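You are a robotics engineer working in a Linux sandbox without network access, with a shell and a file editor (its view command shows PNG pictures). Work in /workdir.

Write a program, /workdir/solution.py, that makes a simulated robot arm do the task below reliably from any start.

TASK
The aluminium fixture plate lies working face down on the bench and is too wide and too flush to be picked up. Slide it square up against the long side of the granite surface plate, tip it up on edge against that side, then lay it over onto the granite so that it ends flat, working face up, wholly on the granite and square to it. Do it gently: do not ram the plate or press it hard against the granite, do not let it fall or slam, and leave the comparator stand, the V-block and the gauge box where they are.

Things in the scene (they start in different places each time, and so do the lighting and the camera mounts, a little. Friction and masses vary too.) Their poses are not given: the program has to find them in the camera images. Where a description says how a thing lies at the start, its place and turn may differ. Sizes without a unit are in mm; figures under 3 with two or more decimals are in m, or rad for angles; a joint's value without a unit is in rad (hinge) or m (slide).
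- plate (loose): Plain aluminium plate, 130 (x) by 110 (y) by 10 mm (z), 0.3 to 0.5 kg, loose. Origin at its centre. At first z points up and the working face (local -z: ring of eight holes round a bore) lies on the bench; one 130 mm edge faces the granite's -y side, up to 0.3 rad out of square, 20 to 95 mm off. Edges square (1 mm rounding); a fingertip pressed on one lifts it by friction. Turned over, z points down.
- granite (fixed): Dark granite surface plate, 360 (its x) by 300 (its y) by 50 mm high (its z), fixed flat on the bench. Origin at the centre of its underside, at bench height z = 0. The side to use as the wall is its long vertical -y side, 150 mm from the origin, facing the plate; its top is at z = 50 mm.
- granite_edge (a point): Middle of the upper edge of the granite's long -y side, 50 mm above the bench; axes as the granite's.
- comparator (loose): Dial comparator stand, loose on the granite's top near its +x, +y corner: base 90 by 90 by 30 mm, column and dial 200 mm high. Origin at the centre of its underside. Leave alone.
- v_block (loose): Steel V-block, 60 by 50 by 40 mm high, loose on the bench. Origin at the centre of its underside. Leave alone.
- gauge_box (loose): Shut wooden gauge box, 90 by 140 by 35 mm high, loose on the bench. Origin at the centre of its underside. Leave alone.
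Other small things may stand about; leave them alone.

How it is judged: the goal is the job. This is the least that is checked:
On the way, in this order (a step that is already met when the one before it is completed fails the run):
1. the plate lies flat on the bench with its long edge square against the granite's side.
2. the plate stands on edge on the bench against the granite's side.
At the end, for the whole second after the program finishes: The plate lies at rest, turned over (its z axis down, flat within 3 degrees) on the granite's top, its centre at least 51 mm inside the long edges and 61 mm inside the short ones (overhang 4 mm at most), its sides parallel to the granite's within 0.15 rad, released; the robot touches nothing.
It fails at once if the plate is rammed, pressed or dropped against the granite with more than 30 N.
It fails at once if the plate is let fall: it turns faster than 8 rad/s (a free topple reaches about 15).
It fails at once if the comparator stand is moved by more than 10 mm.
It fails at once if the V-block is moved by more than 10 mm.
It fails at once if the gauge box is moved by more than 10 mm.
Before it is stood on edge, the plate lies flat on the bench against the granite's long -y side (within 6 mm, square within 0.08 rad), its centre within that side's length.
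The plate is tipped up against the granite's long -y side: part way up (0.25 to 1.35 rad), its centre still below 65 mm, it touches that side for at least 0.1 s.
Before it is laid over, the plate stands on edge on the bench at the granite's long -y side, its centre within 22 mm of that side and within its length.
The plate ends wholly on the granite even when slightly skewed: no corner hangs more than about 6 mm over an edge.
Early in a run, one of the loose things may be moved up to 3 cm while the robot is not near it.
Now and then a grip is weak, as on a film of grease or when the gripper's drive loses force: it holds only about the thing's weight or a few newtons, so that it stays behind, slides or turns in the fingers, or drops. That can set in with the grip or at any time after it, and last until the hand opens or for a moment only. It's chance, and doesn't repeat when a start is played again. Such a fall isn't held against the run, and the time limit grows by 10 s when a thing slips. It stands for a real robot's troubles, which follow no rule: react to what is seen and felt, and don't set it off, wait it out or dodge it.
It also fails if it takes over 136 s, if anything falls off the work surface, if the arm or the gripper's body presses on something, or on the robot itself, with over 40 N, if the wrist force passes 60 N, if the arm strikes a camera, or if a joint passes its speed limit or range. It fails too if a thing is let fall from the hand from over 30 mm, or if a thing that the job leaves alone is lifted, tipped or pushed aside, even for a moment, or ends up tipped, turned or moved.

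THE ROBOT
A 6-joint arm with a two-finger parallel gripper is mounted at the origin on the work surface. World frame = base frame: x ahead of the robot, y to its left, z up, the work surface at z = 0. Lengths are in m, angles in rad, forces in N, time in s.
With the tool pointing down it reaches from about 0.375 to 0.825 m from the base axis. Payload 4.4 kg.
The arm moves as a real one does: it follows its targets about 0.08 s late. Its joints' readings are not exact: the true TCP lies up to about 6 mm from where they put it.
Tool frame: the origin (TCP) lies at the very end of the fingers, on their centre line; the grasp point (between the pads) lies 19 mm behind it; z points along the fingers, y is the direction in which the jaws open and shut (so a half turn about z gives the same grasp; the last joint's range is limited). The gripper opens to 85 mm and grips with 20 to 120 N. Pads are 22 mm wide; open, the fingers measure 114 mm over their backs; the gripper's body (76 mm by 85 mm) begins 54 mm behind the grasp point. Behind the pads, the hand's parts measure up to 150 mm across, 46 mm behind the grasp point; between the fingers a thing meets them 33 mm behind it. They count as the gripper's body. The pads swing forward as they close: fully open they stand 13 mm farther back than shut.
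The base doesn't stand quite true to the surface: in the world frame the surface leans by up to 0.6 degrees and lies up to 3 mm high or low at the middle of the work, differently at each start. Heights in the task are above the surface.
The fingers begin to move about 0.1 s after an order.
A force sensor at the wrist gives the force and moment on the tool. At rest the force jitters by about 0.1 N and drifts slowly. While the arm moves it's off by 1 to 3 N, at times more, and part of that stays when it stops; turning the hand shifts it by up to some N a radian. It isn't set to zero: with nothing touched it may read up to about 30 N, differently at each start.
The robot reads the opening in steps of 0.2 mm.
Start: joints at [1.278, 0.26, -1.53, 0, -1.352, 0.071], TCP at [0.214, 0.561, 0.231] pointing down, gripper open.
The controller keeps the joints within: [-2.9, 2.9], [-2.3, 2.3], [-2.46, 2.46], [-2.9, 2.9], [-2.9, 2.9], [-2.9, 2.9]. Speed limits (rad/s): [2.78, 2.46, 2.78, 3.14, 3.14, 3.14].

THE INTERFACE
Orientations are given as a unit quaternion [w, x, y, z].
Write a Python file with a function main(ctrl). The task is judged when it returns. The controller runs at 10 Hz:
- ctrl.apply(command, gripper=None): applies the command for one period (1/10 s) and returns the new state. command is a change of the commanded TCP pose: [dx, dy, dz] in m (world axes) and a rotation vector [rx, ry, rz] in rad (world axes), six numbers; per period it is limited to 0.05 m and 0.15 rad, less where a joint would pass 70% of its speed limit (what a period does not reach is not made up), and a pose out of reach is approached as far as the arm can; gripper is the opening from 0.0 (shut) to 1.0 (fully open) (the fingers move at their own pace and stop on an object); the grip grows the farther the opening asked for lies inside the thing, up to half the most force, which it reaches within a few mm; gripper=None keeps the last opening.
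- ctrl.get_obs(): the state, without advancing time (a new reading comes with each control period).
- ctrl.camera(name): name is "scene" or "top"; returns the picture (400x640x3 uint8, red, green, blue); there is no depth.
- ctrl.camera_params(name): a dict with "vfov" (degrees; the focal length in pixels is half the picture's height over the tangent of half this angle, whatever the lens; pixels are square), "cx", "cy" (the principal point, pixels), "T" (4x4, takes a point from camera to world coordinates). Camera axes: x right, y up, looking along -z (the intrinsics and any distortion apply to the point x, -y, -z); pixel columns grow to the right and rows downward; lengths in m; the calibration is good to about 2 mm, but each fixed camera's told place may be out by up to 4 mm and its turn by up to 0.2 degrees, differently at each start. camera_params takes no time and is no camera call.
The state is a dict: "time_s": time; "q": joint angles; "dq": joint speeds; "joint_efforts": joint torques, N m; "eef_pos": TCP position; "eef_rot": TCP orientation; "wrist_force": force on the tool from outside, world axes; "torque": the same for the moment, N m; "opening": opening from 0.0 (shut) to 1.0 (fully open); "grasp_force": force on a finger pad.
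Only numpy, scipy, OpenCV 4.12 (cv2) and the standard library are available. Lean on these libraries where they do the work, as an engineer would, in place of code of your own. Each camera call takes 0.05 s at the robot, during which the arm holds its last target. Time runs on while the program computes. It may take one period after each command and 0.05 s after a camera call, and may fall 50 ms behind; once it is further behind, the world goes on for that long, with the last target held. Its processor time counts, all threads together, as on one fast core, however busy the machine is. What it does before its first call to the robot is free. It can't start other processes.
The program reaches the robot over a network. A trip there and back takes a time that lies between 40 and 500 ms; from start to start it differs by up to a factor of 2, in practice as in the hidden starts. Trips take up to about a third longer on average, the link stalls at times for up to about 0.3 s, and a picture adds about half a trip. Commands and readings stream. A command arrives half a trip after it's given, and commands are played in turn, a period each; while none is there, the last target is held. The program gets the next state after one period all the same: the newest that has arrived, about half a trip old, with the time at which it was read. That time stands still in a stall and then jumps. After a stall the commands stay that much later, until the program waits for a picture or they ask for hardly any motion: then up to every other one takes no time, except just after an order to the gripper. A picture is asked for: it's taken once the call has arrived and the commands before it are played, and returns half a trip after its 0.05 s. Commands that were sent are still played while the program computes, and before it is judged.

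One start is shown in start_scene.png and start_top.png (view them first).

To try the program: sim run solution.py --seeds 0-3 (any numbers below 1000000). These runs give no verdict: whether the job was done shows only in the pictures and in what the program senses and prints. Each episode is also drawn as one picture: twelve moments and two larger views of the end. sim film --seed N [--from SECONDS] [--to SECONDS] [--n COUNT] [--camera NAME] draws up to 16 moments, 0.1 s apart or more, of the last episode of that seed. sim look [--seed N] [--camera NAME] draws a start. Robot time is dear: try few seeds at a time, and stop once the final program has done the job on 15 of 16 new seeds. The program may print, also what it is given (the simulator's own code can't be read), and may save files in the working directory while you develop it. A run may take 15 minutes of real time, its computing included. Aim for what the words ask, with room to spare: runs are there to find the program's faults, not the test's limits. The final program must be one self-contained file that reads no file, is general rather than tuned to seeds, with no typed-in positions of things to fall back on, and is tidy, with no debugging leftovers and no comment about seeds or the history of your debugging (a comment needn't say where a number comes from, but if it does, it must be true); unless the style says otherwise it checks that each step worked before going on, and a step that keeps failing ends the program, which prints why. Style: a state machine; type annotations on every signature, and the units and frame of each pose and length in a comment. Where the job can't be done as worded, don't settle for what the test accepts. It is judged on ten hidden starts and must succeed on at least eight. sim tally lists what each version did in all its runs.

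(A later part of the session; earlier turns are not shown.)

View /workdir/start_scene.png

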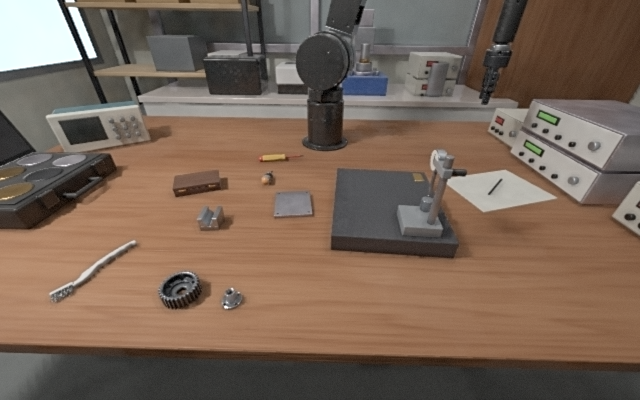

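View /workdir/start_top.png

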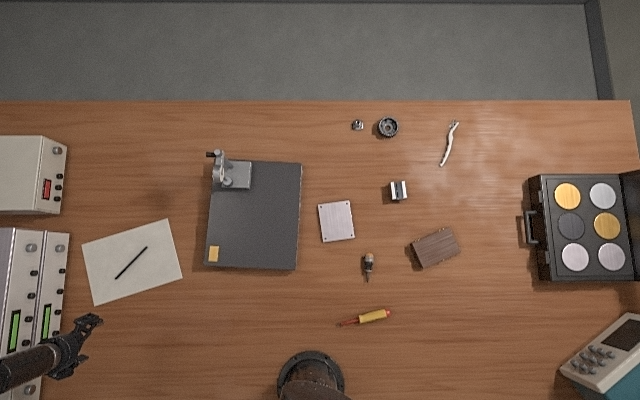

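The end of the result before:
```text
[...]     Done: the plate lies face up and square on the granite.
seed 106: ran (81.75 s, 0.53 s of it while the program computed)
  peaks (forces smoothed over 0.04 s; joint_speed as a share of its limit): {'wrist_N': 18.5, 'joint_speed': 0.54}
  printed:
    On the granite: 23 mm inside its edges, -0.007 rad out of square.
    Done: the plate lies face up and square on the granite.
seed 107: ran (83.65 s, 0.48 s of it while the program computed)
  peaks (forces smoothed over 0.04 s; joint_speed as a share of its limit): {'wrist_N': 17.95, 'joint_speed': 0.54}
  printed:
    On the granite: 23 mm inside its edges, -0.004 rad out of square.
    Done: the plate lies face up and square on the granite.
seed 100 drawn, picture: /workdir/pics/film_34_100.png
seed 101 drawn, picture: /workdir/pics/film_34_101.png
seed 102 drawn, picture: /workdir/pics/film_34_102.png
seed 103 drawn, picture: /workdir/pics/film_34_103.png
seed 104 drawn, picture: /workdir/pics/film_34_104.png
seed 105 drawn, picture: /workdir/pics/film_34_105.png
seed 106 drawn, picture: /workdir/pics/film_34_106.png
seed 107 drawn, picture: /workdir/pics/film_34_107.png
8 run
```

```bash
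cd /workdir; sim run solution.py --seeds 108-115 | grep -v "s  [A-Z_]*$" | grep -v drawn; python3 -c "
import cv2,glob,numpy as np
R=[]
for s in range(100,116):
    im=cv2.imread(sorted(glob.glob(f'pics/film_*_{s}.png'))[-1]);a=im[0:225,0:300][60:190,50:290];b=im[675:,600:][120:380,100:580]
    R.append(cv2.putText(np.vstack([cv2.resize(a,(360,195)),cv2.resize(b,(360,195))]),str(s),(5,20),0,.7,(0,255,255),2))
cv2.imwrite('m.png',np.vstack([np.hstack(R[i:i+4]) for i in range(0,16,4)]))"; sim tally | tail -8
```

View /workdir/m.png

```text
seed 108: ran (76.89 s, 0.52 s of it while the program computed)
  peaks (forces smoothed over 0.04 s; joint_speed as a share of its limit): {'wrist_N': 19.77, 'joint_speed': 0.54}
  printed:
    On the granite: 23 mm inside its edges, -0.002 rad out of square.
    Done: the plate lies face up and square on the granite.
seed 109: ran (77.76 s, 0.47 s of it while the program computed)
  peaks (forces smoothed over 0.04 s; joint_speed as a share of its limit): {'wrist_N': 19.84, 'joint_speed': 0.54}
  printed:
    On the granite: 20 mm inside its edges, +0.002 rad out of square.
    Done: the plate lies face up and square on the granite.
seed 110: ran (81.83 s, 0.66 s of it while the program computed)
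  peaks (forces smoothed over 0.04 s; joint_speed as a share of its limit): {'wrist_N': 16.26, 'joint_speed': 0.54}
  printed:
    On the granite: 20 mm inside its edges, +0.010 rad out of square.
    Done: the plate lies face up and square on the granite.
seed 111: ran (79.77 s, 0.47 s of it while the program computed)
  peaks (forces smoothed over 0.04 s; joint_speed as a share of its limit): {'wrist_N': 19.56, 'joint_speed': 0.54}
  printed:
    On the granite: 21 mm inside its edges, -0.004 rad out of square.
    Done: the plate lies face up and square on the granite.
seed 112: ran (90.82 s, 0.45 s of it while the program computed)
  peaks (forces smoothed over 0.04 s; joint_speed as a share of its limit): {'wrist_N': 22.25, 'joint_speed': 0.54}
  printed:
    On the granite: 25 mm inside its edges, +0.000 rad out of square.
    Done: the plate lies face up and square on the granite.
seed 113: ran (73.52 s, 0.44 s of it while the program computed)
  peaks (forces smoothed over 0.04 s; joint_speed as a share of its limit): {'wrist_N': 20.67, 'joint_speed': 0.54}
  printed:
    On the granite: 21 mm inside its edges, +0.003 rad out of square.
    Done: the plate lies face up and square on the granite.
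seed 114: ran (84.76 s, 0.46 s of it while the program computed)
  peaks (forces smoothed over 0.04 s; joint_speed as a share of its limit): {'wrist_N': 21.8, 'joint_speed': 0.54}
  printed:
    On the granite: 24 mm inside its edges, -0.003 rad out of square.
    Done: the plate lies face up and square on the granite.
seed 115: ran (80.03 s, 0.5 s of it while the program computed)
  peaks (forces smoothed over 0.04 s; joint_speed as a share of its limit): {'wrist_N': 24.34, 'joint_speed': 0.55}
  printed:
    On the granite: 21 mm inside its edges, +0.000 rad out of square.
    Done: the plate lies face up and square on the granite.
8 run
version 7, dev/logged.py: 5 runs, on seeds 4,6-7,12,42; peak wrist force 27 N, highest fall 0 mm, largest shift of a thing to be left alone 0 mm
version 8, dev/logged.py: 1 runs, on seeds 21; peak wrist force 27 N, highest fall 0 mm, largest shift of a thing to be left alone 0 mm
version 9, dev/logged.py: 1 runs, on seeds 16; peak wrist force 60 N, highest fall 18 mm, largest shift of a thing to be left alone 0 mm
version 10, dev/logged.py: 1 runs, on seeds 13; peak wrist force 29 N, highest fall 12 mm, largest shift of a thing to be left alone 0 mm
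version 11, dev/logged.py: 1 runs, on seeds 16; peak wrist force 24 N, highest fall 18 mm, largest shift of a thing to be left alone 0 mm
version 12, dev/logged.py: 1 runs, on seeds 16; peak wrist force 24 N, highest fall 19 mm, largest shift of a thing to be left alone 0 mm
version 13, dev/logged.py: 1 runs, on seeds 29; peak wrist force 24 N, highest fall 51 mm, largest shift of a thing to be left alone 0 mm
version 14, solution.py as it stands: 16 runs, on seeds 100-115; peak wrist force 26 N, highest fall 0 mm, largest shift of a thing to be left alone 0 mm
```

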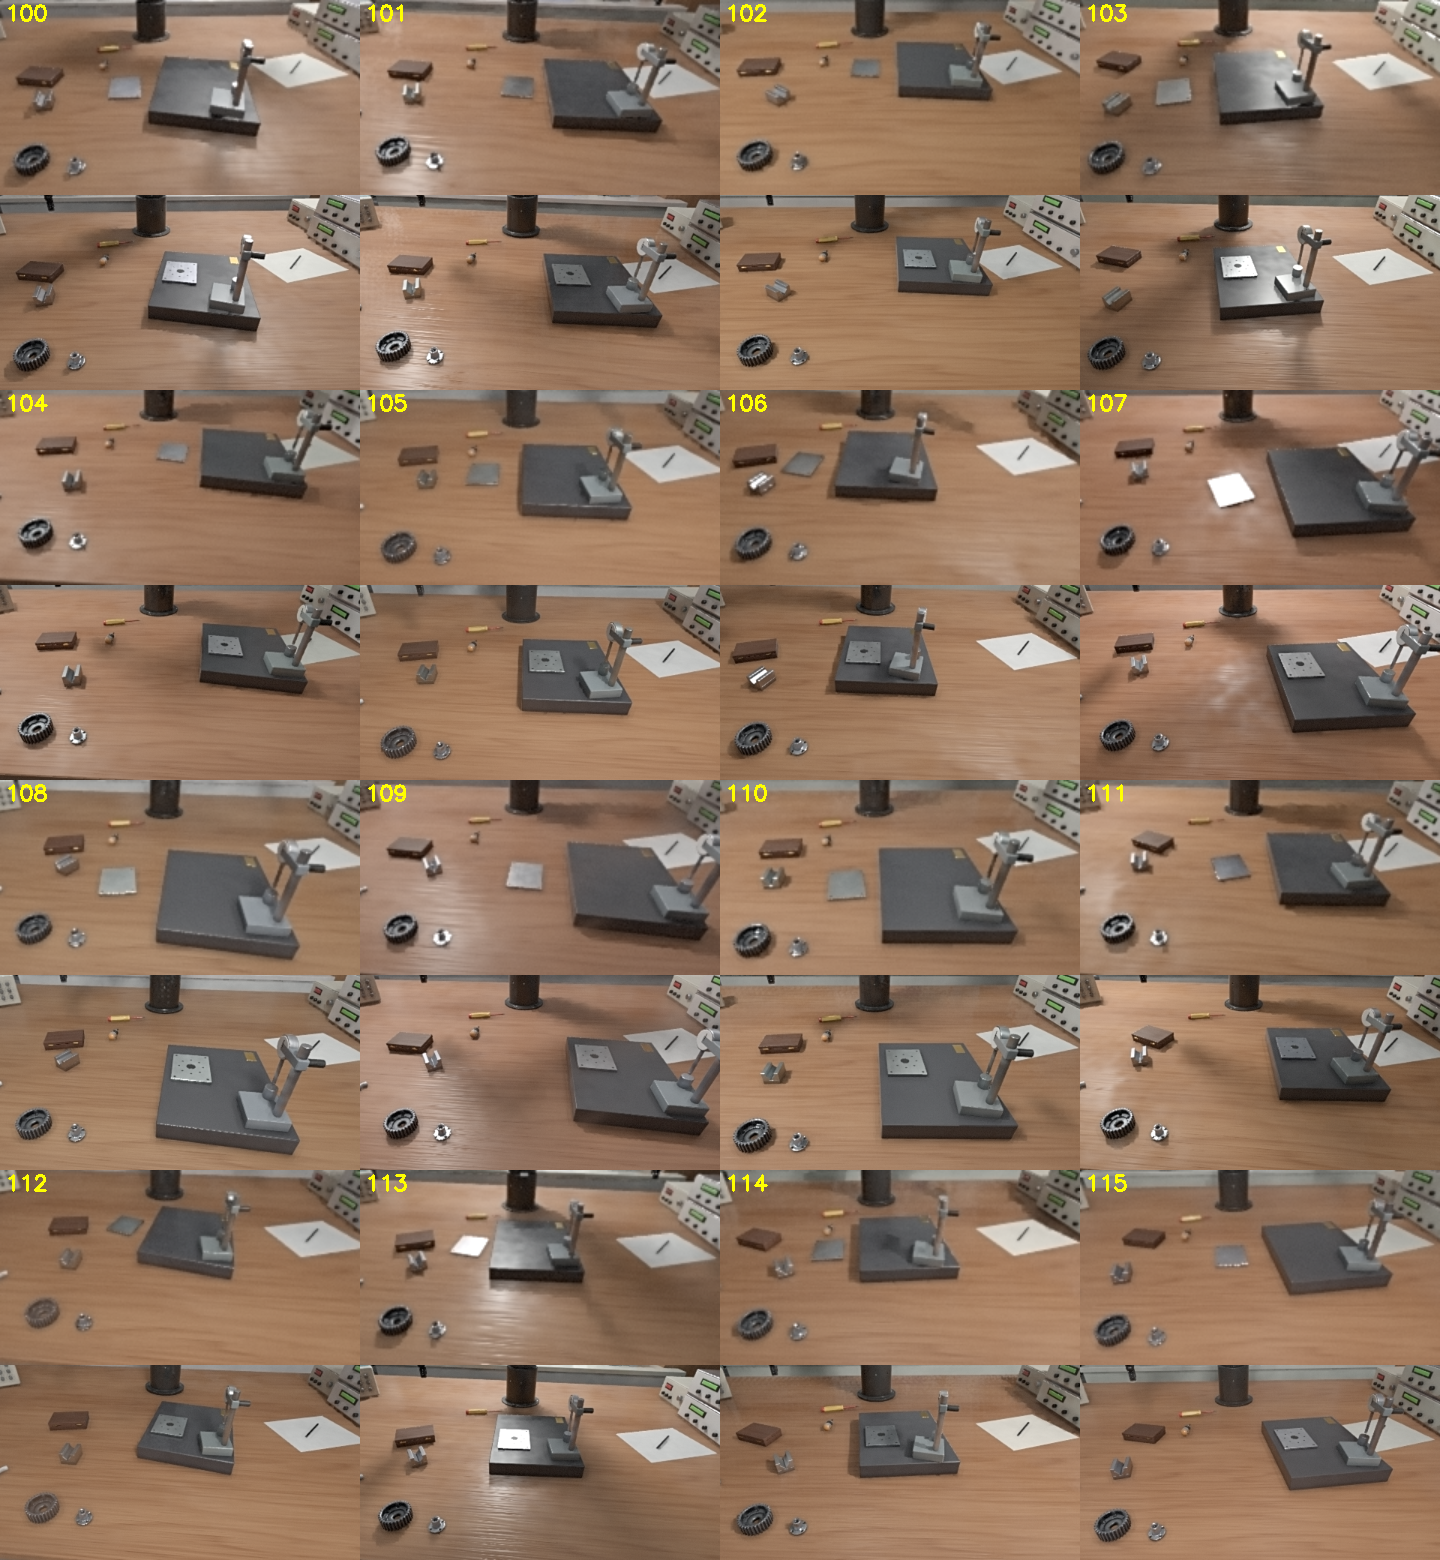

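```bash
cd /workdir; sim tally; grep -n "print(\|open(\|seed" solution.py; rm -f m.png
```

```text
versions 1-2: 8 runs
version 3, dev/p1.py: 1 runs, on seeds 1; peak wrist force 22 N, highest fall 0 mm, largest shift of a thing to be left alone 0 mm
version 4, dev/p2.py: 1 runs, on seeds 1; peak wrist force 24 N, highest fall 0 mm, largest shift of a thing to be left alone 0 mm
version 5, dev/logged.py: 1 runs, on seeds 1; peak wrist force 21 N, highest fall 0 mm, largest shift of a thing to be left alone 0 mm
version 6, dev/logged.py: 4 runs, on seeds 2-5; peak wrist force 58 N, highest fall 0 mm, largest shift of a thing to be left alone 0 mm
version 7, dev/logged.py: 5 runs, on seeds 4,6-7,12,42; peak wrist force 27 N, highest fall 0 mm, largest shift of a thing to be left alone 0 mm
version 8, dev/logged.py: 1 runs, on seeds 21; peak wrist force 27 N, highest fall 0 mm, largest shift of a thing to be left alone 0 mm
version 9, dev/logged.py: 1 runs, on seeds 16; peak wrist force 60 N, highest fall 18 mm, largest shift of a thing to be left alone 0 mm
version 10, dev/logged.py: 1 runs, on seeds 13; peak wrist force 29 N, highest fall 12 mm, largest shift of a thing to be left alone 0 mm
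version 11, dev/logged.py: 1 runs, on seeds 16; peak wrist force 24 N, highest fall 18 mm, largest shift of a thing to be left alone 0 mm
version 12, dev/logged.py: 1 runs, on seeds 16; peak wrist force 24 N, highest fall 19 mm, largest shift of a thing to be left alone 0 mm
version 13, dev/logged.py: 1 runs, on seeds 29; peak wrist force 24 N, highest fall 51 mm, largest shift of a thing to be left alone 0 mm
version 14, solution.py as it stands: 16 runs, on seeds 100-115; peak wrist force 26 N, highest fall 0 mm, largest shift of a thing to be left alone 0 mm
465:            print(f"{self.arm.state['time_s']:6.1f} s  {state.name}")
470:                print(f"{state.name} failed: {reason}")
474:                    print(f"Giving up: {state.name} keeps failing.")
478:                print("Giving up: pushing does not bring the plate square onto the granite.")
480:        print("Done: the plate lies face up and square on the granite.")
572:        print(f"On the granite: {margin * 1000:.0f} mm inside its edges, {self.plate.yaw:+.3f} rad out of square.")
```

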